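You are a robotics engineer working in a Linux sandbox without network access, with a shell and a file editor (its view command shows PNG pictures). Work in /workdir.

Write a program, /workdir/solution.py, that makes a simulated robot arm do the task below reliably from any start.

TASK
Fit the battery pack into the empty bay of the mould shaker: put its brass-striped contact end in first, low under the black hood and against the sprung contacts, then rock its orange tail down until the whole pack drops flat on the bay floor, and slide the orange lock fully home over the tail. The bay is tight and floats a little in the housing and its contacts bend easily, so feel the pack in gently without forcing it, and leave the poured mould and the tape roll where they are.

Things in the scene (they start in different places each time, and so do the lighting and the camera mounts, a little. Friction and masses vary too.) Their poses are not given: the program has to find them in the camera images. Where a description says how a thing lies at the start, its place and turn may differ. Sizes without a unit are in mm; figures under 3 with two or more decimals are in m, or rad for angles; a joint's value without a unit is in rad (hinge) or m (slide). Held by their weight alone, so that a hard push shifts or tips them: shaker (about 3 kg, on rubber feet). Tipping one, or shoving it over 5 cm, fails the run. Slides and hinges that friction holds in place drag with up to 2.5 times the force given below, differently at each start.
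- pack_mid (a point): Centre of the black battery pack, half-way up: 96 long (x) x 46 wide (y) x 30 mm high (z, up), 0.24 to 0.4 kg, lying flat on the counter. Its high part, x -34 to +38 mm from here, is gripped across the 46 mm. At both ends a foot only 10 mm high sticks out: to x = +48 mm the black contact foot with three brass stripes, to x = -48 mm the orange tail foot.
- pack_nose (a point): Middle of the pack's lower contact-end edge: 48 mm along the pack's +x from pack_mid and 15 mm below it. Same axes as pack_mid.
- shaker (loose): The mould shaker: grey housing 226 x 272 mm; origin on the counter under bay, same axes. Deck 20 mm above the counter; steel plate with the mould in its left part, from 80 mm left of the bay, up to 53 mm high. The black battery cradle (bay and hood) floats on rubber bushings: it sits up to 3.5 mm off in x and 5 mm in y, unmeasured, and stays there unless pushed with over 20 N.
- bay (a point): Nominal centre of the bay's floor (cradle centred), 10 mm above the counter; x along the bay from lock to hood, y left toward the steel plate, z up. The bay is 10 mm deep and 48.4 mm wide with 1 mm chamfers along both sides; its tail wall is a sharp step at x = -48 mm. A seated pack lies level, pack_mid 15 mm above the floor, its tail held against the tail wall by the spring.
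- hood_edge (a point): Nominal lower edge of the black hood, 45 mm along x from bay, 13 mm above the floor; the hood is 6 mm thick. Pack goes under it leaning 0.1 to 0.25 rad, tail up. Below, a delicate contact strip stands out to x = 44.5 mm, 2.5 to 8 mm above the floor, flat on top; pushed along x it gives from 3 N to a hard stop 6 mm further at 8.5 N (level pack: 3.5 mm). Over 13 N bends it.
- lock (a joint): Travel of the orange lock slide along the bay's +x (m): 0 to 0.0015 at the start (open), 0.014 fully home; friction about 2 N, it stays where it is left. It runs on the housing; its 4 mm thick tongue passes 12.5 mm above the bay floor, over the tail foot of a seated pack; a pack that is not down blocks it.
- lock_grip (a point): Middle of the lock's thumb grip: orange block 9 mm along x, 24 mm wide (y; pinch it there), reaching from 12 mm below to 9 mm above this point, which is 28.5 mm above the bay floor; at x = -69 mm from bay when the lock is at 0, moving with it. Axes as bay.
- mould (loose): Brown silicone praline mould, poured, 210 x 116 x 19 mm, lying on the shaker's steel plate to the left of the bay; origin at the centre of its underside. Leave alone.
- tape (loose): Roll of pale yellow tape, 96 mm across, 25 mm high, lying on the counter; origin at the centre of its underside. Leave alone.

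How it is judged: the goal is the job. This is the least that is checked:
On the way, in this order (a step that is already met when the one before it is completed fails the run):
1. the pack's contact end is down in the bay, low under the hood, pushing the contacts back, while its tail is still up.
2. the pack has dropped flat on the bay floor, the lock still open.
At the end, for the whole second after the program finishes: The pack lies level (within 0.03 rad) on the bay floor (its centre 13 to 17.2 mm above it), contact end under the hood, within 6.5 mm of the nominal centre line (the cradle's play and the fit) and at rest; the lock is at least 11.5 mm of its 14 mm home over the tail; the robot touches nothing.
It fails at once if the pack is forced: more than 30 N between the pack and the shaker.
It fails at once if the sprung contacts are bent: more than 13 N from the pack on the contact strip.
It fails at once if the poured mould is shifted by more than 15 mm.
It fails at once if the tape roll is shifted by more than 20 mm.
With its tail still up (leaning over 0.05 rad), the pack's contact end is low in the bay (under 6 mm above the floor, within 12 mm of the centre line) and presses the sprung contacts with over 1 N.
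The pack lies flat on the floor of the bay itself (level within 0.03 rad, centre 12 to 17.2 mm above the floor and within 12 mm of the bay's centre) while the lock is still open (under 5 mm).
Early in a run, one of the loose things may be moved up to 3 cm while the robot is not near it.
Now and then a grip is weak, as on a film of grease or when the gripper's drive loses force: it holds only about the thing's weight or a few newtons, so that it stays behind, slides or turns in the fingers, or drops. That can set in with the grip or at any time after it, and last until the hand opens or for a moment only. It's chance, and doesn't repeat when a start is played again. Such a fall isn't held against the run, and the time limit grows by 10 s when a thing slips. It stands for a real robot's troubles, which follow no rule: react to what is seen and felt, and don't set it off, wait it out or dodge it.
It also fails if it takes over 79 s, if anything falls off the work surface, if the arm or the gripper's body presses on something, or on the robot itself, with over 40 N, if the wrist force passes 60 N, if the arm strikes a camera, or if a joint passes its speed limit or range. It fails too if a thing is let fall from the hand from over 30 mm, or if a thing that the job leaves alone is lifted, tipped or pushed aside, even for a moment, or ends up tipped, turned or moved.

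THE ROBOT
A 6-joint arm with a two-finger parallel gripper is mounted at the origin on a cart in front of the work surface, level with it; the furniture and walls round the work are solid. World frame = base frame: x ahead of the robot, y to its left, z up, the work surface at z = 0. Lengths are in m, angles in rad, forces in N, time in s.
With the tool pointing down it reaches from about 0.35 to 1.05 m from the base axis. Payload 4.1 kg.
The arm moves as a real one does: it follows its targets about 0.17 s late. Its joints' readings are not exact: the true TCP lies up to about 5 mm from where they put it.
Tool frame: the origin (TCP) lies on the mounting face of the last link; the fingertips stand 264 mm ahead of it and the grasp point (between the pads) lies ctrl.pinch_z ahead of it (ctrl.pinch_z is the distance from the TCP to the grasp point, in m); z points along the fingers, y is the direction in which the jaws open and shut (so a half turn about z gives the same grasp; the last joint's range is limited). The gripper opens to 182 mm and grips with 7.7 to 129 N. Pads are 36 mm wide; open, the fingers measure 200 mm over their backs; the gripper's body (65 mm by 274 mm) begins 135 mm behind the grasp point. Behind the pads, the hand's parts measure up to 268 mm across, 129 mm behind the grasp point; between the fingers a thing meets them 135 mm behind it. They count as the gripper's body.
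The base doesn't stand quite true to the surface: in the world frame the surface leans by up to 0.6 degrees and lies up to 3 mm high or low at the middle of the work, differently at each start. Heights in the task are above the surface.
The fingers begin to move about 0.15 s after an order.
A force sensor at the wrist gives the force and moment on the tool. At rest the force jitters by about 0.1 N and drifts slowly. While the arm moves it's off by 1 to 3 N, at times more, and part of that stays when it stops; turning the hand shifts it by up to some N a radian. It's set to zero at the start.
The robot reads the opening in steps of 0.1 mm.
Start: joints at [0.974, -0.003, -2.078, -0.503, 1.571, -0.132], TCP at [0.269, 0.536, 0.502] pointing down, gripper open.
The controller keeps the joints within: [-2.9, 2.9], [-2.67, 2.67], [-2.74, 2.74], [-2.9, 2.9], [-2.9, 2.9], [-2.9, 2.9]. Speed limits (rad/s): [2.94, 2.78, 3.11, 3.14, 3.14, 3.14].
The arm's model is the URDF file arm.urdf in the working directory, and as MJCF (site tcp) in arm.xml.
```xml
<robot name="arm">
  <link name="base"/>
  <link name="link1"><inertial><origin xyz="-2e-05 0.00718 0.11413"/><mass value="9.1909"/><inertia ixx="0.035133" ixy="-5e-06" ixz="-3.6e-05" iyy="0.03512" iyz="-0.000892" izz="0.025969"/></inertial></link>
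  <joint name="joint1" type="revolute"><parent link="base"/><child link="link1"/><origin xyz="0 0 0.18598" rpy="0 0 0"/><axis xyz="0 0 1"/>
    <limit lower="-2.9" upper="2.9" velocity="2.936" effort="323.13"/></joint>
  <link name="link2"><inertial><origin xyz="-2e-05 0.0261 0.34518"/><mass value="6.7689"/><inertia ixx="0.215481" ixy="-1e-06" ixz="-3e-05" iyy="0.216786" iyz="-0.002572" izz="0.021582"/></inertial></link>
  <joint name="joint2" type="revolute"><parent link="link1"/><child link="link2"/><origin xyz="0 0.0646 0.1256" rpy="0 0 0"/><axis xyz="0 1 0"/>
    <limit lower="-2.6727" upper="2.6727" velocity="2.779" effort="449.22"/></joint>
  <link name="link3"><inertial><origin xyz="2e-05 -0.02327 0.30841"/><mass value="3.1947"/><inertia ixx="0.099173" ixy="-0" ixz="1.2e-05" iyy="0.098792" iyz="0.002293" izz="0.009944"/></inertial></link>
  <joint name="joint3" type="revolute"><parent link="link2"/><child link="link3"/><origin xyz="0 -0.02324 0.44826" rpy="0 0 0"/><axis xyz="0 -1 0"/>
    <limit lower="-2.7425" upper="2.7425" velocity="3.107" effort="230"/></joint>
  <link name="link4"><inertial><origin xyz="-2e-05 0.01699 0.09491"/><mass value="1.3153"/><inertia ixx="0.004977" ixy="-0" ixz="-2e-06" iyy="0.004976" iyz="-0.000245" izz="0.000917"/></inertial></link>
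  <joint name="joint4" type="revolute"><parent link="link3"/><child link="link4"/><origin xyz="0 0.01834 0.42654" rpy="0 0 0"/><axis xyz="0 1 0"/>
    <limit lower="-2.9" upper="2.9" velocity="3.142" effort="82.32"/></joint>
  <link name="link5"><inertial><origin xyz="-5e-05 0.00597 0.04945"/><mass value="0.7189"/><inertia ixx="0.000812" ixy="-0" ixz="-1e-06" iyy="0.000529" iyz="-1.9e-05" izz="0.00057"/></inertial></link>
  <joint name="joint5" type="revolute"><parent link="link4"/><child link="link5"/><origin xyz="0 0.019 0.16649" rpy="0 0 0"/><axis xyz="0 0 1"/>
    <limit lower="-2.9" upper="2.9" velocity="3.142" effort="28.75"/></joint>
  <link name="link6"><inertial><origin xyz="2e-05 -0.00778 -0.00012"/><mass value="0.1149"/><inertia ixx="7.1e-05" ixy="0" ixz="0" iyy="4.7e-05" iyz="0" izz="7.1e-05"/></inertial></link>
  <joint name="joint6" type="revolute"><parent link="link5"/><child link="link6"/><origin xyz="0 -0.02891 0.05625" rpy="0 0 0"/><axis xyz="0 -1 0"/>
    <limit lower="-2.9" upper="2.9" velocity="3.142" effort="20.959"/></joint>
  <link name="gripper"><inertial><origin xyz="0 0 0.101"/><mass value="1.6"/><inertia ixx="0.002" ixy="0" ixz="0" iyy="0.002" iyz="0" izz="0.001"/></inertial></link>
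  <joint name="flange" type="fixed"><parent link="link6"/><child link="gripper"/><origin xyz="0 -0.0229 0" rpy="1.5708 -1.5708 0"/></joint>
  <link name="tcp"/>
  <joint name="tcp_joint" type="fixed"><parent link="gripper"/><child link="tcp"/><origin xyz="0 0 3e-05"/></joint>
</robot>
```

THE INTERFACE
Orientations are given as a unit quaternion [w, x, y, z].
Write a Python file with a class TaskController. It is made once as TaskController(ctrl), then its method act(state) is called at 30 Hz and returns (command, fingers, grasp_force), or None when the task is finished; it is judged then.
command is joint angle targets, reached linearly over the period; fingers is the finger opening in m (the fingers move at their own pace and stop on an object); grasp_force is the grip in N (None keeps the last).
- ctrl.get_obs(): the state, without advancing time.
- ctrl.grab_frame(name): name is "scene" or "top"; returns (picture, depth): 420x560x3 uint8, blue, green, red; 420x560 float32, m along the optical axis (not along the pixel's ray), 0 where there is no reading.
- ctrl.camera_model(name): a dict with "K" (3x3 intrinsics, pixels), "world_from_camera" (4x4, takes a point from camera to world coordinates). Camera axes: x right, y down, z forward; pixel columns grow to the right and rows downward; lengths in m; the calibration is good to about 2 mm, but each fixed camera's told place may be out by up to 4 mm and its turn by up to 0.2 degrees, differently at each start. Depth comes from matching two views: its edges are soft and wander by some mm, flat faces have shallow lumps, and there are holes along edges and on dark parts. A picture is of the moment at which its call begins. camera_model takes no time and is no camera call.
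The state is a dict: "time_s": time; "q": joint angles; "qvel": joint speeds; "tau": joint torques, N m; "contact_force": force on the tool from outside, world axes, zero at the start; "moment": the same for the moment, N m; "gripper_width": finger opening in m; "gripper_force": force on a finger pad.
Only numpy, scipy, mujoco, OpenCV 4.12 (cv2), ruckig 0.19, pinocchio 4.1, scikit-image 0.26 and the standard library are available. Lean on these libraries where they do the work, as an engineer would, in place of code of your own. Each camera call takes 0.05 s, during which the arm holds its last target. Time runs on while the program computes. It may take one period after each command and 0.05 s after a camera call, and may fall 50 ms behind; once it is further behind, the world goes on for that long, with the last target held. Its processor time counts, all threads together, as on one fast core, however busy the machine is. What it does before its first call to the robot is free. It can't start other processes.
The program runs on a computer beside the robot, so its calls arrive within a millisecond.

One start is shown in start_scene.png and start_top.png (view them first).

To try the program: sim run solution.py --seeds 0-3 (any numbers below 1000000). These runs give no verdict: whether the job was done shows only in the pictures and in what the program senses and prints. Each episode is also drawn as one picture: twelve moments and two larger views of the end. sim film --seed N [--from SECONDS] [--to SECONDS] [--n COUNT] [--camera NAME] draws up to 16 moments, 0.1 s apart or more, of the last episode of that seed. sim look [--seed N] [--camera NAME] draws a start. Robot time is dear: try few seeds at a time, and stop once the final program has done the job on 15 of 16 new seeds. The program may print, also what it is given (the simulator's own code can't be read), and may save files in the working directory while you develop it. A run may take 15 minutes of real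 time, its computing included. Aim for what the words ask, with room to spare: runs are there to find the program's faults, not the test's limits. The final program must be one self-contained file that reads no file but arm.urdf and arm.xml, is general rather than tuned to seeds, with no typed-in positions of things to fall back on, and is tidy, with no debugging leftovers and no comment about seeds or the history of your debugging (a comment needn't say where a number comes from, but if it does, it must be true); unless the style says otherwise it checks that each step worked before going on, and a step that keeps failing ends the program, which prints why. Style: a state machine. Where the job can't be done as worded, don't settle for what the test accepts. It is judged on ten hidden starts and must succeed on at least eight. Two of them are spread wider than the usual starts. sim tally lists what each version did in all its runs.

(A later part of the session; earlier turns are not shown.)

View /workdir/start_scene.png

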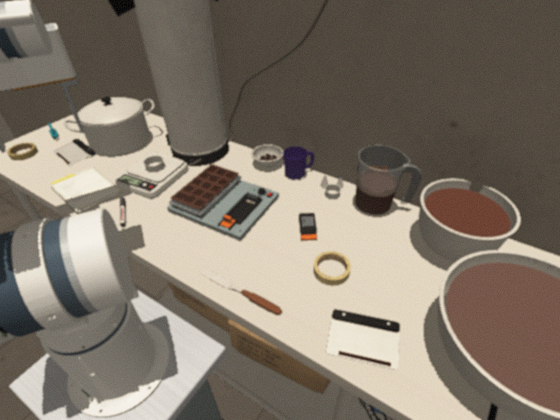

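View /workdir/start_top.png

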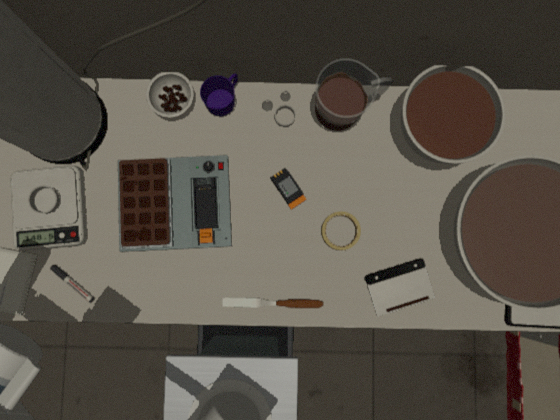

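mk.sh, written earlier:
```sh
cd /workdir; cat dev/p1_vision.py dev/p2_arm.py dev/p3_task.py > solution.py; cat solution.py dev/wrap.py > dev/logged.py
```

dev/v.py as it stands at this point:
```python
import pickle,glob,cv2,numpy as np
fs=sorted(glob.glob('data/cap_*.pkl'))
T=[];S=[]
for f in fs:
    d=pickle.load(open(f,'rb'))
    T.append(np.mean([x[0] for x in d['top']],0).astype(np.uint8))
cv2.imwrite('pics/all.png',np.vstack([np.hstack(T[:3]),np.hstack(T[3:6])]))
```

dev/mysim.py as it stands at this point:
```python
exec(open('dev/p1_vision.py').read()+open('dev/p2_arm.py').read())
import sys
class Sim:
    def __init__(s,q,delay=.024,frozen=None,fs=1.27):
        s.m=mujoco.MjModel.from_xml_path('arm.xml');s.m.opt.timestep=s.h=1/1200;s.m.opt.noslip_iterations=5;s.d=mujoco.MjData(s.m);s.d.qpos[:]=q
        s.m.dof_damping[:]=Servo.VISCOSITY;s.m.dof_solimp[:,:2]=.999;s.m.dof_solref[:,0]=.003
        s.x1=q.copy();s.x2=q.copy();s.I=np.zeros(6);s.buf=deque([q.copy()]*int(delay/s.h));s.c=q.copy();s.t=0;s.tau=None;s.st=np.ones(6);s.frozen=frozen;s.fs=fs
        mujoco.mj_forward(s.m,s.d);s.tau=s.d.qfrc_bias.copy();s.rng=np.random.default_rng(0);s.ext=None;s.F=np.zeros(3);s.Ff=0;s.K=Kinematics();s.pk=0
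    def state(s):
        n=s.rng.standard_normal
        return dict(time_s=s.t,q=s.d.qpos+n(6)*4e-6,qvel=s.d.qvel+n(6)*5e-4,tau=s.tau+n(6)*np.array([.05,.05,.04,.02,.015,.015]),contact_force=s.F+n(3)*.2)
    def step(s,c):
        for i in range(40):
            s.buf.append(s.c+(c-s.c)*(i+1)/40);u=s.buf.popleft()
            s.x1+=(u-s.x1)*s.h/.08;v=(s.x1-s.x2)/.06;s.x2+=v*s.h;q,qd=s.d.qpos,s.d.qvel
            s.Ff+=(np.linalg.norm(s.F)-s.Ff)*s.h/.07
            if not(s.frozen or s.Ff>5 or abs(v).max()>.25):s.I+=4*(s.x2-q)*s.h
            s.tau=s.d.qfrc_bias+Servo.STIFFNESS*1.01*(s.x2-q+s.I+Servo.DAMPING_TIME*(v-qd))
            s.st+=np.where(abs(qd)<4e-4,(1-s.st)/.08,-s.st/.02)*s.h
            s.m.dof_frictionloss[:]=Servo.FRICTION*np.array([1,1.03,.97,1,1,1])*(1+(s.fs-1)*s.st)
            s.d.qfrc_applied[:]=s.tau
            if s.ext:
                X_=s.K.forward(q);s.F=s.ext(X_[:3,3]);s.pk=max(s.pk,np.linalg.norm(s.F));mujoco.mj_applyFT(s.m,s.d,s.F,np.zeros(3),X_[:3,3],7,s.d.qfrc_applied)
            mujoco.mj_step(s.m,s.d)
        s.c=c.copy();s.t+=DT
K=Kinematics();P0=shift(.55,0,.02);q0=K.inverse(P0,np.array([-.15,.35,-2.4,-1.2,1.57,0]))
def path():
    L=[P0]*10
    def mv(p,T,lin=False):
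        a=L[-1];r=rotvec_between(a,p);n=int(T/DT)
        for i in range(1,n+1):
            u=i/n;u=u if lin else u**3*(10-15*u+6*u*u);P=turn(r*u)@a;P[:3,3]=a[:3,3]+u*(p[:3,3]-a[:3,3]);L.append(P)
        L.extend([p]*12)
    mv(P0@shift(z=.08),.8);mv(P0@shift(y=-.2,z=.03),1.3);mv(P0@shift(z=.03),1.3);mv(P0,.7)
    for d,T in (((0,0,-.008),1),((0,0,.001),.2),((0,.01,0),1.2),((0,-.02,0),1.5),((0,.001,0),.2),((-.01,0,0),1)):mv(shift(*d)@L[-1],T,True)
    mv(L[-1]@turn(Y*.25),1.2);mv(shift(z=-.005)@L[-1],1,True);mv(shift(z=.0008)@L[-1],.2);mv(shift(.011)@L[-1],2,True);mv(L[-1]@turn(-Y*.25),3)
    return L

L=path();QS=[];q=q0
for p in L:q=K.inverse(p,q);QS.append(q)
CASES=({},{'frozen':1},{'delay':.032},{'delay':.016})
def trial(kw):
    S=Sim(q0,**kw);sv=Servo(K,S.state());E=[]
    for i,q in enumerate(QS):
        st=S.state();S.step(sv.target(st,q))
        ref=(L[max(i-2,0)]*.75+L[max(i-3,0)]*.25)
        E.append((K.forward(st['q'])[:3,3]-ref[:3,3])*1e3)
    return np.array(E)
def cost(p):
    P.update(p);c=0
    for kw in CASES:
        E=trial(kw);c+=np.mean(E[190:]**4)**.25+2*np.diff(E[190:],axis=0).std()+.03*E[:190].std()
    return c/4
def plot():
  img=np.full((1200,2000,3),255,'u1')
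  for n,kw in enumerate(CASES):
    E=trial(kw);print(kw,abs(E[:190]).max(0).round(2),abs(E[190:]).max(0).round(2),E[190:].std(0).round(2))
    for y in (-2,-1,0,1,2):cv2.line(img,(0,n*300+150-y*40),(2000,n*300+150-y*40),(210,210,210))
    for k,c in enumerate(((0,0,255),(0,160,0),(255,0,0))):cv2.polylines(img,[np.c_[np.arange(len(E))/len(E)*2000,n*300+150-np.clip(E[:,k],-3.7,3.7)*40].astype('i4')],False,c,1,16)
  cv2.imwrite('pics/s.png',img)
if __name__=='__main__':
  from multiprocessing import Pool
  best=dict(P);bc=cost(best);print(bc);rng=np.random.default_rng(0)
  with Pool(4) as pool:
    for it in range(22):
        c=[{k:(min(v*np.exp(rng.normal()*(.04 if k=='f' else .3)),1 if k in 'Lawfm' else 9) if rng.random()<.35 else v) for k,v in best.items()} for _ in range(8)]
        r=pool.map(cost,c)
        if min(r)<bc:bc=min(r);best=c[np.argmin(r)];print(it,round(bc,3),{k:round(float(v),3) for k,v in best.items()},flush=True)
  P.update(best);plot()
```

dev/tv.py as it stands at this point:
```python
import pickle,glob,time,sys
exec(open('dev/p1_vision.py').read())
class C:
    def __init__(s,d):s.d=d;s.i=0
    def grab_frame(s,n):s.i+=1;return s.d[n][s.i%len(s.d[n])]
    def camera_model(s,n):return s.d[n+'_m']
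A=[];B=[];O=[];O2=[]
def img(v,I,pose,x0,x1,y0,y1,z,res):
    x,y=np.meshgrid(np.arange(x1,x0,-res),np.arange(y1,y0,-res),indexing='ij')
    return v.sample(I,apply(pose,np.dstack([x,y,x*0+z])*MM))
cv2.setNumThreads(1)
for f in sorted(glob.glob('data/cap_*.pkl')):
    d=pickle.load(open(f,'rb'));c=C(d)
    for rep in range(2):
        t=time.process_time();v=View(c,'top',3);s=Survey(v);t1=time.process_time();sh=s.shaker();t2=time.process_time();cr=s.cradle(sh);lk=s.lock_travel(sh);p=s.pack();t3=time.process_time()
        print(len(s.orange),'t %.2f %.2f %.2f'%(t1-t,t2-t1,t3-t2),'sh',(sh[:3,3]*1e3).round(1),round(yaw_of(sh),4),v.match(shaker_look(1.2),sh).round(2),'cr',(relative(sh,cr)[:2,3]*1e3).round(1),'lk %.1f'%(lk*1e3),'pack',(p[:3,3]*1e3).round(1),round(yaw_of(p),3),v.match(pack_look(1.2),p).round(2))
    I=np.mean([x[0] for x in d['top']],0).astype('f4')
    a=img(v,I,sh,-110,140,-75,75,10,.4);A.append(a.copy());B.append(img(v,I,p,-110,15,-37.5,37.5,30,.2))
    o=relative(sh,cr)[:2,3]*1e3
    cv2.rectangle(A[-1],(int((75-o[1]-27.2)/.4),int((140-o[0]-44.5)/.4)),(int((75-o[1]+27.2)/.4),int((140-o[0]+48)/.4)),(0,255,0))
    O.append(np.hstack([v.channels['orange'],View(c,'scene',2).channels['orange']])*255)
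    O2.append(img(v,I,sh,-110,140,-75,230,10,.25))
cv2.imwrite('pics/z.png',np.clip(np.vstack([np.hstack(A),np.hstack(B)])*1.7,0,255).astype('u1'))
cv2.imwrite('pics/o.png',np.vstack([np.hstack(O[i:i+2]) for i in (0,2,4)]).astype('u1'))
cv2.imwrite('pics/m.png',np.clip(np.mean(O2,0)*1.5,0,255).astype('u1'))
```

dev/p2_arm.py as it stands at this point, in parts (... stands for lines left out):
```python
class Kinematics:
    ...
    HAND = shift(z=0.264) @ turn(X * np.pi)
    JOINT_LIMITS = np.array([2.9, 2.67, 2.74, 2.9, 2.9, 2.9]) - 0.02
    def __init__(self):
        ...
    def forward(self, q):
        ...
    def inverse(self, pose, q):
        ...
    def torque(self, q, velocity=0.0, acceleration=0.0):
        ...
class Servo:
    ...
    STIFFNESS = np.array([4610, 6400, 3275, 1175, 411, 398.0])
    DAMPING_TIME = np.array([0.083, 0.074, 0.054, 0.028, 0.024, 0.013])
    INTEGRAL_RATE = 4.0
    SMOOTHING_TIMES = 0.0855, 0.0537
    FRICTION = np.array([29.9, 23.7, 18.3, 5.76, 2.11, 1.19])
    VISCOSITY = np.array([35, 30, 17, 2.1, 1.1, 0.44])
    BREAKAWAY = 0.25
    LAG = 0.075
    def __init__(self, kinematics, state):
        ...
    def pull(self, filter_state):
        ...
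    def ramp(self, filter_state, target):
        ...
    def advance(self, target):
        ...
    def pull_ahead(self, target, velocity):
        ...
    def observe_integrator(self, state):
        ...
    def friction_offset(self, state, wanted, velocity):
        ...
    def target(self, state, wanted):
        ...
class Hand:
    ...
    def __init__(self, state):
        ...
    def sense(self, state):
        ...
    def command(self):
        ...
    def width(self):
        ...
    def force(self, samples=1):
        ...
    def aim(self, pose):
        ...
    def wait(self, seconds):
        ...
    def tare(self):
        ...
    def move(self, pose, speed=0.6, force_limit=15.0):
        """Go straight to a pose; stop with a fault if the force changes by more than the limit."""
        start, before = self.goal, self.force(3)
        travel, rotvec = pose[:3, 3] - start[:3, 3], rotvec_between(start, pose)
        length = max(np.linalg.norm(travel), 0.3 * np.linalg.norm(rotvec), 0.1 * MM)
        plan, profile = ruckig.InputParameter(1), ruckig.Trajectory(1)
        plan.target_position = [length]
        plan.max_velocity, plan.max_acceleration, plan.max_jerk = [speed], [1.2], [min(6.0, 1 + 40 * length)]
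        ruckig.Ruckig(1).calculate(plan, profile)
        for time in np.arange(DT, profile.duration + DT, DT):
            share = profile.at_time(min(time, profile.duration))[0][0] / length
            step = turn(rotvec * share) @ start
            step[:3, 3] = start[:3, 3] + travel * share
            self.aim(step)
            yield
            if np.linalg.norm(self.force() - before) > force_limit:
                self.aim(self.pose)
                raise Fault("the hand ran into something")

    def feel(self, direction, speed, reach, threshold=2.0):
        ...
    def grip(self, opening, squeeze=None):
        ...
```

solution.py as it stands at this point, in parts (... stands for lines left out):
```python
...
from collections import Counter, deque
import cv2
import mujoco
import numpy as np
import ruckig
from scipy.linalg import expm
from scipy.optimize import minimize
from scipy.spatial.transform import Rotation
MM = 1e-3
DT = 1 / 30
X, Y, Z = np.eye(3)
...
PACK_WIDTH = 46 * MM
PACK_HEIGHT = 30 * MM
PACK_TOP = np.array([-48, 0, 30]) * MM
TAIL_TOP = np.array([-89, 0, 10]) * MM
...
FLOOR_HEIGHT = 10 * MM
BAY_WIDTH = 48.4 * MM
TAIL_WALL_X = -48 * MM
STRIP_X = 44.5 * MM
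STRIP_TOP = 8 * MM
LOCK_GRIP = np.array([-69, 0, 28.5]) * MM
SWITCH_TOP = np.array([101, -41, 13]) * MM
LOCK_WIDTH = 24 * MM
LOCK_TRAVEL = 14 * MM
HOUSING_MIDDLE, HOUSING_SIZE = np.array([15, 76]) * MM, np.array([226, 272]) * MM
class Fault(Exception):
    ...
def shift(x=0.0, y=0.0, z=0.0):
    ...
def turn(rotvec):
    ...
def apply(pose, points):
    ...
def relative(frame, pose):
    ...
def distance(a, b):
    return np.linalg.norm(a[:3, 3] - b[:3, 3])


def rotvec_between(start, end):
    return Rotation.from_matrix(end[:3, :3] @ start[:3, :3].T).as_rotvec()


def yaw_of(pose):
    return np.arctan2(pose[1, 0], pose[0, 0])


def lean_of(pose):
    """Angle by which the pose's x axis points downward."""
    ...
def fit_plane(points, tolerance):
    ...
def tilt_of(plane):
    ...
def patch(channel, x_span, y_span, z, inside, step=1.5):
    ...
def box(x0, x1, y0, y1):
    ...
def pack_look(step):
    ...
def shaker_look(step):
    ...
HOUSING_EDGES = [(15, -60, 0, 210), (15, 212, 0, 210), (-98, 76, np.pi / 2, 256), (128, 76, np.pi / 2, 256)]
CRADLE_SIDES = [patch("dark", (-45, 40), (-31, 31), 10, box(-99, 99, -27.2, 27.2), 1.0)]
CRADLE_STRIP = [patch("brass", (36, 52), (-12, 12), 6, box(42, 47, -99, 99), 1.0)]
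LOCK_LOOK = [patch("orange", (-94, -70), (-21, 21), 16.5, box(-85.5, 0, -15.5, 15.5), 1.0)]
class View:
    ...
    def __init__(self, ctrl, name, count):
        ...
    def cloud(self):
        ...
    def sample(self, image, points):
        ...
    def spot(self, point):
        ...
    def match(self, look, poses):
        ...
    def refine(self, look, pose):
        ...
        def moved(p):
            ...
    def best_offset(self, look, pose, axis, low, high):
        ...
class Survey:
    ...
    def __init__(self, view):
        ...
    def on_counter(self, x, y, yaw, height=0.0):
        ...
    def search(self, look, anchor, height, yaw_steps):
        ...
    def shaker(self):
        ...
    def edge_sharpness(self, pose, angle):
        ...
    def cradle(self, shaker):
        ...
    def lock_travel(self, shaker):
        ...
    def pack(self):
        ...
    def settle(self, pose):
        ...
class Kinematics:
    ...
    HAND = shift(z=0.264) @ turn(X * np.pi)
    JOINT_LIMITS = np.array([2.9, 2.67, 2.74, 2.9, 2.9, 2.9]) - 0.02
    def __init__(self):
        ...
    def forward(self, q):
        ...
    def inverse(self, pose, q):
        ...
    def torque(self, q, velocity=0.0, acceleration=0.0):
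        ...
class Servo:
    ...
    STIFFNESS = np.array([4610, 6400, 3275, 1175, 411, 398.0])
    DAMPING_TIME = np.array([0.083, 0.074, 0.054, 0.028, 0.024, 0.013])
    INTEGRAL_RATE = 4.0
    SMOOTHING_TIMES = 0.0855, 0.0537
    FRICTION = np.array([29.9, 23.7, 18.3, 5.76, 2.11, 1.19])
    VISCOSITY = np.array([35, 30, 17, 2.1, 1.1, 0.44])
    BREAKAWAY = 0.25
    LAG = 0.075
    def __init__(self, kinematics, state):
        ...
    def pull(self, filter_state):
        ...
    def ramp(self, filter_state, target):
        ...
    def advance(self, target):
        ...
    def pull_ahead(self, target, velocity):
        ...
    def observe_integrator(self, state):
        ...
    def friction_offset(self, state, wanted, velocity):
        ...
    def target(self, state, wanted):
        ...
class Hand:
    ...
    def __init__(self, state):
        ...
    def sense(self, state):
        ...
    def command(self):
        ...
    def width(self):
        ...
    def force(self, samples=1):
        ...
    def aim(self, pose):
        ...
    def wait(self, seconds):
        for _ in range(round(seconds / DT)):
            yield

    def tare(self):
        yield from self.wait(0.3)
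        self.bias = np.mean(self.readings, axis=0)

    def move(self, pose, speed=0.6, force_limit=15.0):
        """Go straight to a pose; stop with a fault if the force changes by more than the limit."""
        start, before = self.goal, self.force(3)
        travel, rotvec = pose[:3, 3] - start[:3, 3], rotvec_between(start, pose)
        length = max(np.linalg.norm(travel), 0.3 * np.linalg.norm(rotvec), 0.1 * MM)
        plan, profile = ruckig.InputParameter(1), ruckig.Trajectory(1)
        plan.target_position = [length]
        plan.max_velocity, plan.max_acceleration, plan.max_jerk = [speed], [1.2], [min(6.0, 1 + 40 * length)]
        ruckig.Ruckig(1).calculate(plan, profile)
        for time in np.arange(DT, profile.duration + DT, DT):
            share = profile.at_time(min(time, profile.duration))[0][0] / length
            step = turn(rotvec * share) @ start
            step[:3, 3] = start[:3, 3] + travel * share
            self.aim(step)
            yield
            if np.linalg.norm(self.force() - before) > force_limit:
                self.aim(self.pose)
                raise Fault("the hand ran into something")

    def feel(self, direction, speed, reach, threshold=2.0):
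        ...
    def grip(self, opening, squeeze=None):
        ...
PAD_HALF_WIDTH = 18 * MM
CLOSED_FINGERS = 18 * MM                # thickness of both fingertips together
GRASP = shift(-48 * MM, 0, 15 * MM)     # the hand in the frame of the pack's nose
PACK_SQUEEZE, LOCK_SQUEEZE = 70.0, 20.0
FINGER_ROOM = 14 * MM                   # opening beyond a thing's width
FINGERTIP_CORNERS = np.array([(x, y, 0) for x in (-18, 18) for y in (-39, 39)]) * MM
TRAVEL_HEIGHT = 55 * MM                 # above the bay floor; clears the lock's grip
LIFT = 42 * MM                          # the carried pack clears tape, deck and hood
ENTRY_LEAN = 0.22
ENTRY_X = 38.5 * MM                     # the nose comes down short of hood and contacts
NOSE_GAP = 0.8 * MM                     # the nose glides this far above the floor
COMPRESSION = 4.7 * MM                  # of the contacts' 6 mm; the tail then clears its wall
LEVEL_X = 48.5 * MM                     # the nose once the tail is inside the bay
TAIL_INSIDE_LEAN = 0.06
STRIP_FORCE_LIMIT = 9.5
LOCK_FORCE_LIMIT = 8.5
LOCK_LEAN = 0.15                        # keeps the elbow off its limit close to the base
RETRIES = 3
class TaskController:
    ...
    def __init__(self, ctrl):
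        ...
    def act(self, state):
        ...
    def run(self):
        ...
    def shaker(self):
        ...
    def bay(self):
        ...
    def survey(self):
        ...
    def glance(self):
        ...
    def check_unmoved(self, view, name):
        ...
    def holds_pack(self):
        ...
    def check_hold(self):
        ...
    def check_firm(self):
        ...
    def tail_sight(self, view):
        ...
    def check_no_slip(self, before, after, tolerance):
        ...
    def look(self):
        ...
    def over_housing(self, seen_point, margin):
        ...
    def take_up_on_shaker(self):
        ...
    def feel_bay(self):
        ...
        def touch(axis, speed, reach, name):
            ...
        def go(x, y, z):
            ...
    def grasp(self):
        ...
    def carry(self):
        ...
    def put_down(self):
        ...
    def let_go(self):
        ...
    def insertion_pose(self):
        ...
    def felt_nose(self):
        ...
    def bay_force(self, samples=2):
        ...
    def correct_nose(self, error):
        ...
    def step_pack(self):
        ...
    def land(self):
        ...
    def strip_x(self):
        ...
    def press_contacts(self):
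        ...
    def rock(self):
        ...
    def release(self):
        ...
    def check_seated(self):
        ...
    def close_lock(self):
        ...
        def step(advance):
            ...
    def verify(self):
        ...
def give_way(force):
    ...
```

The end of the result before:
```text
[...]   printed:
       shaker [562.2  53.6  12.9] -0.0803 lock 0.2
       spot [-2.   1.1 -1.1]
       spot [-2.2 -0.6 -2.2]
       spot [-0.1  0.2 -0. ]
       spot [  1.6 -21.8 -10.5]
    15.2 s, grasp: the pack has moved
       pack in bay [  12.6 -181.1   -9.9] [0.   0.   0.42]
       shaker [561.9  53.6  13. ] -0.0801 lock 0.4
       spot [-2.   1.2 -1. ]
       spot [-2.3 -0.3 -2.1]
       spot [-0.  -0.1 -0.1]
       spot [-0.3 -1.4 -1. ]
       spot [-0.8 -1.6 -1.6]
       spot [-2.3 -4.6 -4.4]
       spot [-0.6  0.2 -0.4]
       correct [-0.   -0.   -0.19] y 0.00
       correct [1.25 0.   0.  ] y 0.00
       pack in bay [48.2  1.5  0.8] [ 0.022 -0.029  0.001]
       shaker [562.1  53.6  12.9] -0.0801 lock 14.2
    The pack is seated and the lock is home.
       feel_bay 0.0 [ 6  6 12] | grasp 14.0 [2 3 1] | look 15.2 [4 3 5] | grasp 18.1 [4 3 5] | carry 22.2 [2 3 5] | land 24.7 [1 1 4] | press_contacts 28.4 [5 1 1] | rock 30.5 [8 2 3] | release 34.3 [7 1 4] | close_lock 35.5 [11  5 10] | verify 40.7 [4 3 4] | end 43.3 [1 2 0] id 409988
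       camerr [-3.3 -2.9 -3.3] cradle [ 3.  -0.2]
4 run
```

```bash
cd /workdir; cat > dev/obs.py <<'E'
import pickle,glob
exec(open('solution.py').read())
class C:
    def __init__(s,d):s.d=d;s.i=0
    def grab_frame(s,n):s.i+=1;return s.d[n][s.i%len(s.d[n])]
    def camera_model(s,n):return s.d[n+'_m']
P=[]
for f in sorted(glob.glob('data/cap_*'))[:3]:
    c=C(pickle.load(open(f,'rb')))
    for n in('top','scene'):P.append(View(c,n,3).cloud().reshape(-1,3))
P=np.vstack(P);P=P[np.isfinite(P[:,2])&(P[:,0]>.42)];r=np.hypot(*P[:,:2].T);az=np.arctan2(P[:,1],P[:,0])
for a in np.arange(-1,1.2,.15):
    print('%.2f'%a,[ (round(float(np.sort(r[k])[10]),2) if k.sum()>20 else None) for z0,z1 in((.06,.1),(.1,.14),(.14,.2),(.2,.35),(.35,.7)) for k in [(abs(az-a)<.075)&(P[:,2]>z0)&(P[:,2]<z1)]])
E
python dev/obs.py
```

```text
-1.00 [0.81, 0.7, None, None, None]
-0.85 [0.67, 0.66, None, None, None]
-0.70 [0.75, 0.74, 1.03, 1.02, 1.03]
-0.55 [0.77, 0.76, 0.94, 0.93, 0.93]
-0.40 [0.74, 0.74, 0.74, 0.88, 0.88]
-0.25 [0.74, 0.74, 0.73, 0.84, 0.84]
-0.10 [0.83, 0.83, 0.83, 0.83, 0.83]
0.05 [0.65, 0.83, 0.83, 0.83, 0.82]
0.20 [0.52, 0.84, 0.84, 0.83, 0.82]
0.35 [0.49, 0.8, 0.8, 0.8, 0.79]
0.50 [0.73, 0.73, 0.73, 0.73, 0.72]
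0.65 [0.66, 0.73, 0.73, 0.73, 0.73]
0.80 [0.66, 0.85, 0.87, 1.0, 0.88]
0.95 [0.85, 0.85, 0.8, 0.79, 0.74]
1.10 [0.94, 0.9, 1.13, 0.92, 1.42]
```

```bash
cd /workdir; python - <<'E'
exec(open('dev/ed.py').read())
sub('dev/p2_arm.py',[
('''"""Go straight to a pose; stop''','''"""Go to a pose; stop'''),
('step[:3, 3] = start[:3, 3] + travel * share','step[:3, 3] = bowed_path(start[:3, 3], pose[:3, 3], share)'),
])
sub('dev/p1_vision.py',[('def yaw_of','''def bowed_path(start, end, share):
    """Point on a path half-way between the chord and the arc about the base, which keeps it within reach."""
    chord = start + (end - start) * share
    radius = np.hypot(*start[:2]) * (1 - share) + np.hypot(*end[:2]) * share
    stretch = (1 + radius / np.hypot(*chord[:2])) / 2
    return chord * [stretch, stretch, 1]


def yaw_of''')])
E
sh dev/mk.sh; cat > dev/reach.py <<'E'
exec(open('solution.py').read())
q=np.array([0.974, -0.003, -2.078, -0.503, 1.571, -0.132]);st=dict(q=q,time_s=0,gripper_width=.1,contact_force=np.zeros(3))
pil=.84*np.array([np.cos(.57),np.sin(.57)]);W=[]
for x in(.36,.4,.45,.55,.66):
  for y in(-.45,-.33,-.15,0,.15):
    for yaw in(-1,0,1):
      if np.hypot(x,y)<.43:continue
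      h=Hand(st);home=h.goal;q3=0;v=0;cl=9
      try:
        for p in(shift(x,y,.065)@turn(Z*yaw),shift(x,y,.015)@turn(Z*yaw),shift(.48,.1,.06)@turn(Y*.22),shift(x,y,.1)@turn(Z*yaw),home):
            last=h.joints
            for _ in h.move(p):
                q3=max(q3,-h.joints[2]);v=max(v,(abs(h.joints-last)/DT/[2.94,2.78,3.11,3.14,3.14,3.14]).max());last=h.joints
                c=apply(h.goal,np.array([(.033,b,.2) for b in np.linspace(-.137,.137,9)]));cl=min(cl,np.linalg.norm(c[:,:2]-pil,axis=1).min()-.11)
        W.append((q3,v,cl))
      except Fault as f:print(x,y,yaw,f)
W=np.array(W);print(W.max(0),W.min(0))
E
python dev/reach.py
```

```text
[2.63277578 0.87122676 0.15398382] [ 2.3169264   0.3428675  -0.02313044]
```

```bash
cd /workdir; sed -i 's/0.3 \* np.linalg.norm(rotvec)/0.4 * np.linalg.norm(rotvec)/' dev/p2_arm.py; sh dev/mk.sh; sed -i 's/if np.hypot(x,y)<.43:continue/if np.hypot(x,y)<.43 or (y>=0 and x>.6):continue\n      if y>=0:yaw*=.45/; s/(.36,.4,.45,.55,.66)/(.36,.4,.45,.6,.66)/' dev/reach.py; python dev/reach.py; sim run dev/logged.py --seeds 12 | grep -v -e 'feel [0-9]'
```

```text
[2.63277554 0.87122676 0.15398382] [2.31692637 0.32523981 0.02751457]
seed 12: ran (46.35 s, 0.63 s of it while the program computed)
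  peaks (forces smoothed over 0.04 s; joint_speed as a share of its limit): {'wrist_N': 13.71, 'joint_speed': 0.59}
  printed:
       shaker [514.  102.7  11.7] -0.1132 lock 1.4
       spot [ 1.  -3.7 -1.2]
       spot [ 1.2 -6.1 -2.4]
       spot [ 0. -0.  0.]
       spot [-11.   10.2  -3.6]
    14.9 s, grasp: the pack has moved
       pack in bay [ -15.8 -436.   -10.1] [-0.     0.001 -0.219]
       shaker [514.  102.6  11.6] -0.1131 lock 1.4
       spot [ 1.1 -3.6 -1.1]
       spot [ 1.1 -6.4 -2.6]
       spot [-0.1  0.2  0. ]
       spot [ 0.1 -1.5 -0.7]
       spot [-0.3 -1.8 -1.2]
       spot [-2.4 -1.6 -2.8]
       spot [-0.2 -0.  -0.2]
       correct [-0.   -0.   -1.23] y 0.00
       correct [1.52 0.   0.  ] y 0.00
       pack in bay [47.9 -1.3  3.6] [-0.046 -0.014 -0.022]
       shaker [513.9 102.5  11.6] -0.1132 lock 14.2
    The pack is seated and the lock is home.
       feel_bay 0.0 [ 6  7 11] | grasp 13.4 [5 4 3] | look 14.9 [4 3 2] | grasp 18.2 [3 4 2] | carry 22.4 [2 3 6] | land 25.8 [1 2 4] | press_contacts 29.8 [6 2 2] | rock 31.9 [7 1 3] | release 35.9 [8 1 6] | close_lock 37.0 [ 9 13  8] | verify 42.0 [4 6 3] | end 44.6 [0 1 0] id 374756
       camerr [-1.6 -4.5 -2. ] cradle [-1.  -4.2]
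seed 12 drawn, picture: /workdir/pics/film_25_12.png
1 run
```

```bash
cd /workdir; sed -i 's/def move(self, pose, speed=0.6,/def move(self, pose, speed=0.55,/' dev/p2_arm.py; sh dev/mk.sh; python dev/reach.py; sed -n '1,/^# ------.* task/p' solution.py
```

View /workdir/pics/film_25_12.png

```text
[2.63277554 0.80465718 0.15398382] [2.31692637 0.32523981 0.02757044]
"""Fit the battery pack into the mould shaker's bay and close the lock.

The top camera finds the shaker and the pack. The closed fingertips then feel
the bay's floor and walls, which places the bay in the arm's own coordinates.
The pack is put in nose first under force control, rocked flat and let go, and
the lock is pinched and slid to its stop. Poses are 4x4 matrices; SI units.
"""
from collections import Counter, deque

import cv2
import mujoco
import numpy as np
import ruckig
from scipy.linalg import expm
from scipy.optimize import minimize
from scipy.spatial.transform import Rotation

MM = 1e-3
DT = 1 / 30
X, Y, Z = np.eye(3)

# Pack, in the frame of its nose (the lower edge of the contact end).
PACK_WIDTH = 46 * MM
PACK_HEIGHT = 30 * MM
PACK_TOP = np.array([-48, 0, 30]) * MM
TAIL_TOP = np.array([-89, 0, 10]) * MM

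# Bay, in the frame of its floor's centre.
FLOOR_HEIGHT = 10 * MM
BAY_WIDTH = 48.4 * MM
TAIL_WALL_X = -48 * MM
STRIP_X = 44.5 * MM
STRIP_TOP = 8 * MM
LOCK_GRIP = np.array([-69, 0, 28.5]) * MM
SWITCH_TOP = np.array([101, -41, 13]) * MM
LOCK_WIDTH = 24 * MM
LOCK_TRAVEL = 14 * MM
HOUSING_MIDDLE, HOUSING_SIZE = np.array([15, 76]) * MM, np.array([226, 272]) * MM


class Fault(Exception):
    """A step did not work; the state machine decides how to go on."""


# ---------------------------------------------------------------- geometry

def shift(x=0.0, y=0.0, z=0.0):
    pose = np.eye(4)
    pose[:3, 3] = x, y, z
    return pose


def turn(rotvec):
    pose = np.eye(4)
    pose[:3, :3] = Rotation.from_rotvec(rotvec).as_matrix()
    return pose


def apply(pose, points):
    return points @ pose[:3, :3].T + pose[:3, 3]


def relative(frame, pose):
    return np.linalg.inv(frame) @ pose


def distance(a, b):
    return np.linalg.norm(a[:3, 3] - b[:3, 3])


def rotvec_between(start, end):
    return Rotation.from_matrix(end[:3, :3] @ start[:3, :3].T).as_rotvec()


def bowed_path(start, end, share):
    """Point on a path half-way between the chord and the arc about the base, which keeps it within reach."""
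    chord = start + (end - start) * share
    radius = np.hypot(*start[:2]) * (1 - share) + np.hypot(*end[:2]) * share
    stretch = (1 + radius / np.hypot(*chord[:2])) / 2
    return chord * [stretch, stretch, 1]


def yaw_of(pose):
    return np.arctan2(pose[1, 0], pose[0, 0])


def lean_of(pose):
    """Angle by which the pose's x axis points downward."""
    return -np.arcsin(pose[2, 0])


def fit_plane(points, tolerance):
    """Coefficients of z = a x + b y + c, with outliers left out."""
    design = np.c_[points[:, :2], np.ones(len(points))]
    keep = np.ones(len(points), bool)
    for scale in (3, 2, 1, 1):
        plane = np.linalg.lstsq(design[keep], points[keep, 2], rcond=None)[0]
        keep = np.abs(design @ plane - points[:, 2]) < scale * tolerance
    return plane


def tilt_of(plane):
    """The rotation that takes the z axis to the plane's normal."""
    return turn(np.arctan([plane[1], -plane[0], 0.0]))


# -------------------------------------------------------------- perception

def patch(channel, x_span, y_span, z, inside, step=1.5):
    """Expected look of a flat rectangle (given in mm): 1 where inside(x, y) holds, else 0."""
    x, y = (a.ravel() for a in np.meshgrid(
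        *(np.linspace(lo, hi, round((hi - lo) / step) + 1) for lo, hi in (x_span, y_span))))
    return channel, np.c_[x, y, np.full(x.shape, z)] * MM, inside(x, y).astype(np.float32)


def box(x0, x1, y0, y1):
    return lambda x, y: (x > x0) & (x < x1) & (y > y0) & (y < y1)


def pack_look(step):
    """Grey label on the black top, and the orange tail."""
    return [patch("light", (-80, -12), (-21, 21), 30, box(-66, -24, -17, 17), step),
            patch("orange", (-102, -76), (-29, 29), 10, box(-96, -82, -23, 23), step)]


def shaker_look(step):
    """Black knob, red switch and orange lock."""
    return [patch("light", (81, 119), (-29, 8), 15,
                  lambda x, y: np.hypot(x - 100.5, y + 10.5) > 13, step),
            patch("red", (87, 115), (-53, -29), 13, box(93, 109, -46.5, -35.5), step),
            patch("orange", (-68, -57), (-22, 22), 16.5, box(-99, 0, -15.5, 15.5), step)]


# Middle (x, y in mm), heading and length (mm) of the housing's edges, corners left out.
HOUSING_EDGES = [(15, -60, 0, 210), (15, 212, 0, 210), (-98, 76, np.pi / 2, 256), (128, 76, np.pi / 2, 256)]
CRADLE_SIDES = [patch("dark", (-45, 40), (-31, 31), 10, box(-99, 99, -27.2, 27.2), 1.0)]
CRADLE_STRIP = [patch("brass", (36, 52), (-12, 12), 6, box(42, 47, -99, 99), 1.0)]
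LOCK_LOOK = [patch("orange", (-94, -70), (-21, 21), 16.5, box(-85.5, 0, -15.5, 15.5), 1.0)]


class View:
    """A few averaged frames of one camera."""

    def __init__(self, ctrl, name, count):
        frames = [ctrl.grab_frame(name) for _ in range(count)]
        model = ctrl.camera_model(name)
        self.intrinsics = np.asarray(model["K"])
        self.pose = np.asarray(model["world_from_camera"])
        self.depths = np.array([depth for _, depth in frames])
        blue, green, red = cv2.split(np.mean([rgb for rgb, _ in frames], axis=0, dtype=np.float32))
        light = (blue + green + red) / 3
        warmth = (red - blue) / (red + blue + 40)
        yellowness = (green - blue) / (red + green + 40)
        self.channels = {
            "light": light,
            "brass": red + green - 1.6 * blue,
            "dark": -np.log(light + 10),
            "orange": np.clip((warmth - 0.3) / 0.2, 0, 1) * np.clip((yellowness - 0.1) / 0.08, 0, 1),
            "red": np.clip((red - green) / (red + green + 40), 0, 0.55),
        }

    def cloud(self):
        """World point of every pixel; NaN where there is no depth."""
        seen = (self.depths > 0).sum(axis=0)
        depth = np.where(seen > 0, self.depths.sum(axis=0) / np.maximum(seen, 1), np.nan)
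        rows, cols = np.indices(depth.shape)
        rays = np.dstack([cols, rows, np.ones_like(rows)]) @ np.linalg.inv(self.intrinsics).T
        return apply(self.pose, rays * depth[..., None])

    def sample(self, image, points):
        """The image's values at the pixels that show the world points."""
        pixels = ((points - self.pose[:3, 3]) @ self.pose[:3, :3]) @ self.intrinsics.T
        pixels = (pixels[..., :2] / pixels[..., 2:]).reshape(-1, points.shape[-2], 2)
        values = cv2.remap(image, pixels.astype(np.float32), None, cv2.INTER_LINEAR)
        return values.reshape(points.shape[:-1] + image.shape[2:])

    def spot(self, point):
        """Where the red or orange spot nearest to a world point lies, at that point's range; or None."""
        offsets = np.arange(-40, 41) * MM
        across, down = np.meshgrid(offsets, offsets)
        grid = point + across[..., None] * self.pose[:3, 0] + down[..., None] * self.pose[:3, 1]
        colour = cv2.GaussianBlur(self.sample(self.channels["red"], grid), (0, 0), 1.5)
        colour -= np.median(colour)
        count, labels = cv2.connectedComponents((colour > max(0.5 * colour.max(), 0.08)).astype(np.uint8))
        spots = [grid[labels == i].mean(axis=0) for i in range(1, count) if np.sum(labels == i) > 25]
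        return min(spots, key=lambda spot: np.linalg.norm(spot - point), default=None)

    def match(self, look, poses):
        """Correlation of each patch of a look with the picture, for a pose or a stack of poses."""
        scores = []
        for channel, points, expected in look:
            world = points @ np.swapaxes(poses[..., :3, :3], -1, -2) + poses[..., None, :3, 3]
            seen = self.sample(self.channels[channel], world)
            seen = seen - seen.mean(axis=-1, keepdims=True)
            expected = expected - expected.mean()
            scores.append(seen @ expected
                          / (np.linalg.norm(seen, axis=-1) * np.linalg.norm(expected) + 1e-3))
        return np.array(scores)

    def refine(self, look, pose):
        """Slide and turn a pose in its own plane to the best match; returns it and its worst score."""
        centre = shift(*np.mean([points.mean(axis=0) for _, points, _ in look], axis=0))
        back = np.linalg.inv(centre)

        def moved(p):
            return pose @ centre @ shift(p[0] * MM, p[1] * MM) @ turn(Z * p[2] * 0.02) @ back

        best = minimize(lambda p: -self.match(look, moved(p)).sum(), np.zeros(3), method="Nelder-Mead",
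                        options={"initial_simplex": np.vstack([np.zeros(3), 2 * np.eye(3)]),
                                 "xatol": 0.05, "fatol": 1e-3, "maxfev": 150})
        return moved(best.x), self.match(look, moved(best.x)).min()

    def best_offset(self, look, pose, axis, low, high):
        """The shift along one of the pose's axes that matches best."""
        offsets = np.arange(low, high, 0.2 * MM)
        scores = self.match(look, np.array([pose @ shift(*(axis * d)) for d in offsets]))
        return offsets[scores.sum(axis=0).argmax()]


class Survey:
    """Finds the counter, the shaker and the pack in a view of the top camera."""

    def __init__(self, view):
        self.view = view
        cloud = view.cloud()
        reach = np.hypot(cloud[..., 0], cloud[..., 1])
        in_reach = (cloud[..., 0] > 0.3) & (reach < 0.85)
        self.plane = fit_plane(cloud[in_reach & (np.abs(cloud[..., 2]) < 0.015)][::5], 4 * MM)
        self.tilt = tilt_of(self.plane)
        self.height = cloud[..., 2] - cloud[..., :2] @ self.plane[:2] - self.plane[2]
        self.cloud = cloud
        low = in_reach & (self.height > -0.01) & (self.height < 0.08)
        orange = cv2.erode(view.channels["orange"], np.ones((2, 2), np.uint8)) > 0.7
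        self.orange = cloud[low & orange]

    def on_counter(self, x, y, yaw, height=0.0):
        return shift(x, y, self.plane @ [x, y, 1] + height) @ self.tilt @ turn(Z * yaw)

    def search(self, look, anchor, height, yaw_steps):
        """Best pose that puts the look's anchor point on an orange spot."""
        if len(self.orange) == 0:
            raise Fault("nothing orange is in sight")
        cells = np.unique(np.round(self.orange[:, :2] / (5 * MM)), axis=0) * 5 * MM
        spots = np.array([self.on_counter(x, y, 0.0, height) for x, y in cells])
        turns = np.array([turn(Z * yaw) @ shift(-anchor[0], -anchor[1])
                          for yaw in np.linspace(-np.pi, np.pi, yaw_steps, endpoint=False)])
        best, best_score = None, -np.inf
        for spot in spots:
            scores = self.view.match(look, spot @ turns).sum(axis=0)
            if scores.max() > best_score:
                best, best_score = spot @ turns[scores.argmax()], scores.max()
        return best

    def shaker(self):
        """Pose of the bay's nominal centre."""
        pose = self.search(shaker_look(5), LOCK_GRIP, FLOOR_HEIGHT, 120)
        pose, score = self.view.refine(shaker_look(1.2), pose)
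        if score < 0.5:
            raise Fault("the shaker is not in sight")
        turns = np.linspace(-0.024, 0.024, 25)
        sharpness = [self.edge_sharpness(pose, angle) for angle in turns]
        near = np.abs(turns - turns[np.argmax(sharpness)]) < 0.0101
        a, b, _ = np.polyfit(turns[near], np.array(sharpness)[near], 2)
        return pose @ turn(Z * np.clip(-b / (2 * a), turns[near][0], turns[near][-1]))

    def edge_sharpness(self, pose, angle):
        """Greatest when the pose's axes, turned by the angle, run along the housing's outer edges."""
        across = np.arange(-8, 8.1, 0.5)[:, None]
        total = 0.0
        for x, y, heading, length in HOUSING_EDGES:
            along = np.arange(-length / 2, length / 2, 1.5)[None]
            points = np.dstack(np.broadcast_arrays(along, across, 0.0)) * MM
            edge = pose @ shift(x * MM, y * MM, 10 * MM) @ turn(Z * (heading + angle))
            steps = np.diff(self.view.sample(self.view.channels["dark"], apply(edge, points)).mean(axis=1))
            total += np.hanning(len(steps)) @ steps ** 2
        return total

    def cradle(self, shaker):
        """Pose of the bay's true centre."""
        pose = shaker @ shift(y=self.view.best_offset(CRADLE_SIDES, shaker, Y, -7 * MM, 7 * MM))
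        return pose @ shift(x=self.view.best_offset(CRADLE_STRIP, pose, X, -5 * MM, 5 * MM))

    def lock_travel(self, shaker):
        return self.view.best_offset(LOCK_LOOK, shaker, X, -4 * MM, 18 * MM)

    def pack(self):
        """Pose of the pack's nose, wherever it lies face up."""
        pose, _ = self.view.refine(pack_look(2), self.search(pack_look(5), TAIL_TOP, 0.005, 48))
        for _ in range(2):
            pose, score = self.view.refine(pack_look(1.2), self.settle(pose))
        if score < 0.6:
            raise Fault("the pack is not in sight, face up")
        return pose

    def settle(self, pose):
        """Give a pack pose the height and tilt that the depth picture shows for its top."""
        top = patch(None, (-76, -16), (-16, 16), 30, box(0, 0, 0, 0), 2.0)[1]
        points = self.view.sample(self.cloud.astype(np.float32), apply(pose, top))
        points = points[np.isfinite(points[:, 2])]
        if len(points) < 50:
            raise Fault("the pack's top gives no depth")
        centre = points.mean(axis=0)
        plane = fit_plane(points, 4 * MM)
        height = centre[2] - self.plane @ [centre[0], centre[1], 1]
        if height < PACK_HEIGHT + 5 * MM:
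            plane = self.plane + [0, 0, PACK_HEIGHT]
        eye, middle = self.view.pose[:3, 3], top.mean(axis=0)
        ray = apply(pose, middle) - eye
        normal = np.array([-plane[0], -plane[1], 1.0])
        hit = eye + ray * (plane[2] - normal @ eye) / (normal @ ray)
        return shift(*hit) @ tilt_of(plane) @ turn(Z * yaw_of(pose)) @ shift(*-middle)


# --------------------------------------------------------------------- arm

class Kinematics:
    """Model of the arm. The hand frame lies between the fingertips: y across the jaws, z up the fingers."""

    HAND = shift(z=0.264) @ turn(X * np.pi)
    JOINT_LIMITS = np.array([2.9, 2.67, 2.74, 2.9, 2.9, 2.9]) - 0.02

    def __init__(self):
        self.model = mujoco.MjModel.from_xml_path("arm.xml")
        self.data = mujoco.MjData(self.model)

    def forward(self, q):
        self.data.qpos[:] = q
        mujoco.mj_kinematics(self.model, self.data)
        site = self.data.site("tcp")
        pose = shift(*site.xpos)
        pose[:3, :3] = site.xmat.reshape(3, 3)
        return pose @ self.HAND

    def inverse(self, pose, q):
        jacobian = np.zeros((6, 6))
        for _ in range(20):
            now = self.forward(q)
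            error = np.r_[pose[:3, 3] - now[:3, 3], rotvec_between(now, pose)]
            if np.linalg.norm(error) < 1e-6 and np.all(np.abs(q) < self.JOINT_LIMITS):
                return q
            mujoco.mj_comPos(self.model, self.data)
            mujoco.mj_jac(self.model, self.data, jacobian[:3], jacobian[3:], now[:3, 3],
                          self.model.site("tcp").bodyid[0])
            q = q + np.linalg.solve(jacobian, error)
        raise Fault("the pose is out of the arm's reach")

    def torque(self, q, velocity=0.0, acceleration=0.0):
        """Joint torques for a motion without friction."""
        self.data.qpos[:], self.data.qvel[:], self.data.qacc[:] = q, velocity, acceleration
        mujoco.mj_inverse(self.model, self.data)
        return self.data.qfrc_inverse.copy()


class Servo:
    """Turns wanted joint angles into targets that cancel the drives' lag and friction.

    Each drive smooths its target and follows it with a PID loop. Left alone, a
    joint that reverses sticks until the hand is millimetres off, and the loop's
    integrator halts in contact. So the integrator's share is read from the
    measured torque and replaced by the torque that the wanted motion needs.
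    The constants were identified from this arm's torque readings.
    """

    STIFFNESS = np.array([4610, 6400, 3275, 1175, 411, 398.0])
    DAMPING_TIME = np.array([0.083, 0.074, 0.054, 0.028, 0.024, 0.013])
    INTEGRAL_RATE = 4.0
    SMOOTHING_TIMES = 0.0855, 0.0537
    FRICTION = np.array([29.9, 23.7, 18.3, 5.76, 2.11, 1.19])
    VISCOSITY = np.array([35, 30, 17, 2.1, 1.1, 0.44])
    BREAKAWAY = 0.25
    LAG = 0.075

    def __init__(self, kinematics, state):
        self.kinematics = kinematics
        q = np.array(state["q"])
        first, second = self.SMOOTHING_TIMES
        # Filter state: first stage, second stage, target, rate of the target.
        system = np.array([[-1 / first, 0, 1 / first, 0], [1 / second, -1 / second, 0, 0],
                           [0, 0, 0, 1], [0, 0, 0, 0]])
        self.period = expm(system * DT)
        self.undelayed_part = expm(system * DT / 4)
        self.filter = np.array([q, q, q, np.zeros(6)])
        self.acting = self.filter
        self.time = state["time_s"] - DT
        self.wanted = q
        self.velocity, self.direction, self.nudge, self.trim = np.zeros((4, 6))
        self.reading = self.integral = self.gap = None
        self.activity = 1.0

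    def pull(self, filter_state):
        """The angle toward which the drive's P and D terms pull a joint at rest."""
        rate = (filter_state[0] - filter_state[1]) / self.SMOOTHING_TIMES[1]
        return filter_state[1] + self.DAMPING_TIME * rate

    def ramp(self, filter_state, target):
        return np.array([*filter_state[:3], (target - filter_state[2]) / DT])

    def advance(self, target):
        start = self.ramp(self.filter, target)
        self.acting, self.filter = self.undelayed_part @ start, self.period @ start

    def pull_ahead(self, target, velocity):
        """The pull two periods on, if the target is sent now and then goes on at the velocity."""
        after_one = self.period @ self.ramp(self.filter, target)
        return self.pull(self.period @ self.ramp(after_one, target + velocity * DT))

    def observe_integrator(self, state):
        """Update the integrator's share of the torque, as an angle, and how freely it runs."""
        missed = round((state["time_s"] - self.time) / DT) - 1
        self.time = state["time_s"]
        for _ in range(missed):
            self.advance(self.filter[2])
        q, velocity = state["q"], state["qvel"]
        effort = (state["tau"] - self.kinematics.torque(q, velocity)) / self.STIFFNESS
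        reading = effort - (self.pull(self.acting) - q - self.DAMPING_TIME * velocity)
        gap = self.acting[1] - q
        if self.reading is None or missed:
            self.integral = reading
        else:
            growth = self.INTEGRAL_RATE * DT * (gap + self.gap) / 2
            memory = 5e-7
            self.activity = np.clip((growth @ (reading - self.reading) + memory * self.activity)
                                    / (growth @ growth + memory), 0, 1)
            expected = self.integral + self.activity * growth
            self.integral = expected + 0.25 * (reading - expected)
        self.reading, self.gap = reading, gap

    def friction_offset(self, state, wanted, velocity):
        """Friction torque to supply, as an angle, with a nudge for joints that are stuck."""
        moving = np.abs(state["qvel"]) > 0.0025
        sticking = self.BREAKAWAY * self.FRICTION / self.STIFFNESS
        intent = wanted + 0.055 * velocity - state["q"]
        self.direction = np.where(np.abs(intent) > 0.25 * sticking, np.sign(intent), self.direction)
        self.direction = np.where(np.abs(velocity) > 0.009, np.sign(velocity), self.direction)
        stuck = ~moving & (intent * self.direction > 0.6 * sticking)
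        self.nudge = np.where(stuck, np.minimum(self.nudge + 0.45 * sticking, sticking), 0.0)
        error = wanted - self.LAG * velocity - state["q"]
        creeping = moving & (np.abs(velocity) < 0.15)
        self.trim = np.clip(self.trim + 2.5 * DT * error * creeping, -2 * sticking, 2 * sticking)
        friction = 0.95 * self.FRICTION * self.direction + self.VISCOSITY * velocity
        return friction / self.STIFFNESS + self.nudge * self.direction + self.trim

    def target(self, state, wanted):
        self.observe_integrator(state)
        q = state["q"]
        acceleration = np.clip(((wanted - self.wanted) / DT - self.velocity) / DT, -10.0, 10.0)
        velocity = self.velocity + acceleration * DT
        self.wanted, self.velocity = wanted, velocity
        inertial = self.kinematics.torque(q, 0.0, acceleration) - self.kinematics.torque(q)
        coming_gap = self.filter[1] - q - 0.75 * DT * velocity
        coming_integral = self.integral + self.activity * self.INTEGRAL_RATE * 3 * DT * coming_gap
        pull = (wanted + (self.DAMPING_TIME + DT / 2) * velocity + inertial / self.STIFFNESS
                + self.friction_offset(state, wanted, velocity) - coming_integral)
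        base = self.pull_ahead(wanted, velocity)
        target = wanted + (pull - base) / (self.pull_ahead(wanted + 1, velocity) - base)
        target = np.clip(target, -Kinematics.JOINT_LIMITS, Kinematics.JOINT_LIMITS)
        self.advance(target)
        return target


class Hand:
    """Motions of the hand. Each is a generator that sets the goal and yields once per period."""

    def __init__(self, state):
        self.kinematics = Kinematics()
        self.servo = Servo(self.kinematics, state)
        self.joints = np.array(state["q"])
        self.goal = self.kinematics.forward(self.joints)
        self.opening, self.squeeze = state["gripper_width"], None
        self.readings = deque(maxlen=6)
        self.bias = np.zeros(3)
        self.sense(state)

    def sense(self, state):
        self.state = state
        self.pose = self.kinematics.forward(state["q"])
        self.readings.append(np.array(state["contact_force"]))

    def command(self):
        return self.servo.target(self.state, self.joints), self.opening, self.squeeze

    @property
    def width(self):
        return self.state["gripper_width"]

    def force(self, samples=1):
        """Outside force on the hand since the last tare, in world axes."""
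        return np.mean(list(self.readings)[-samples:], axis=0) - self.bias

    def aim(self, pose):
        self.joints = self.kinematics.inverse(pose, self.joints)
        self.goal = pose

    def wait(self, seconds):
        for _ in range(round(seconds / DT)):
            yield

    def tare(self):
        yield from self.wait(0.3)
        self.bias = np.mean(self.readings, axis=0)

    def move(self, pose, speed=0.55, force_limit=15.0):
        """Go to a pose; stop with a fault if the force changes by more than the limit."""
        start, before = self.goal, self.force(3)
        travel, rotvec = pose[:3, 3] - start[:3, 3], rotvec_between(start, pose)
        length = max(np.linalg.norm(travel), 0.4 * np.linalg.norm(rotvec), 0.1 * MM)
        plan, profile = ruckig.InputParameter(1), ruckig.Trajectory(1)
        plan.target_position = [length]
        plan.max_velocity, plan.max_acceleration, plan.max_jerk = [speed], [1.2], [min(6.0, 1 + 40 * length)]
        ruckig.Ruckig(1).calculate(plan, profile)
        for time in np.arange(DT, profile.duration + DT, DT):
            share = profile.at_time(min(time, profile.duration))[0][0] / length
            step = turn(rotvec * share) @ start
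            step[:3, 3] = bowed_path(start[:3, 3], pose[:3, 3], share)
            self.aim(step)
            yield
            if np.linalg.norm(self.force() - before) > force_limit:
                self.aim(self.pose)
                raise Fault("the hand ran into something")

    def feel(self, direction, speed, reach, threshold=2.0):
        """Creep until something resists and back off at once; returns where it touched, or None."""
        for _ in range(round(reach / speed / DT)):
            self.aim(shift(*direction * speed * DT) @ self.goal)
            yield
            if -self.force() @ direction > threshold:
                touch = self.pose[:3, 3]
                self.aim(shift(*direction * ((touch - self.goal[:3, 3]) @ direction - 1 * MM)) @ self.goal)
                return touch
        return None

    def grip(self, opening, squeeze=None):
        """Order the fingers and wait until they have come to rest."""
        self.opening, self.squeeze = opening, squeeze
        yield from self.wait(0.25)
        for _ in range(round(1.2 / DT)):
            last = self.width
            yield
            if abs(self.width - last) < 0.3 * MM:
                return


# -------------------------------------------------------------------- task
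```

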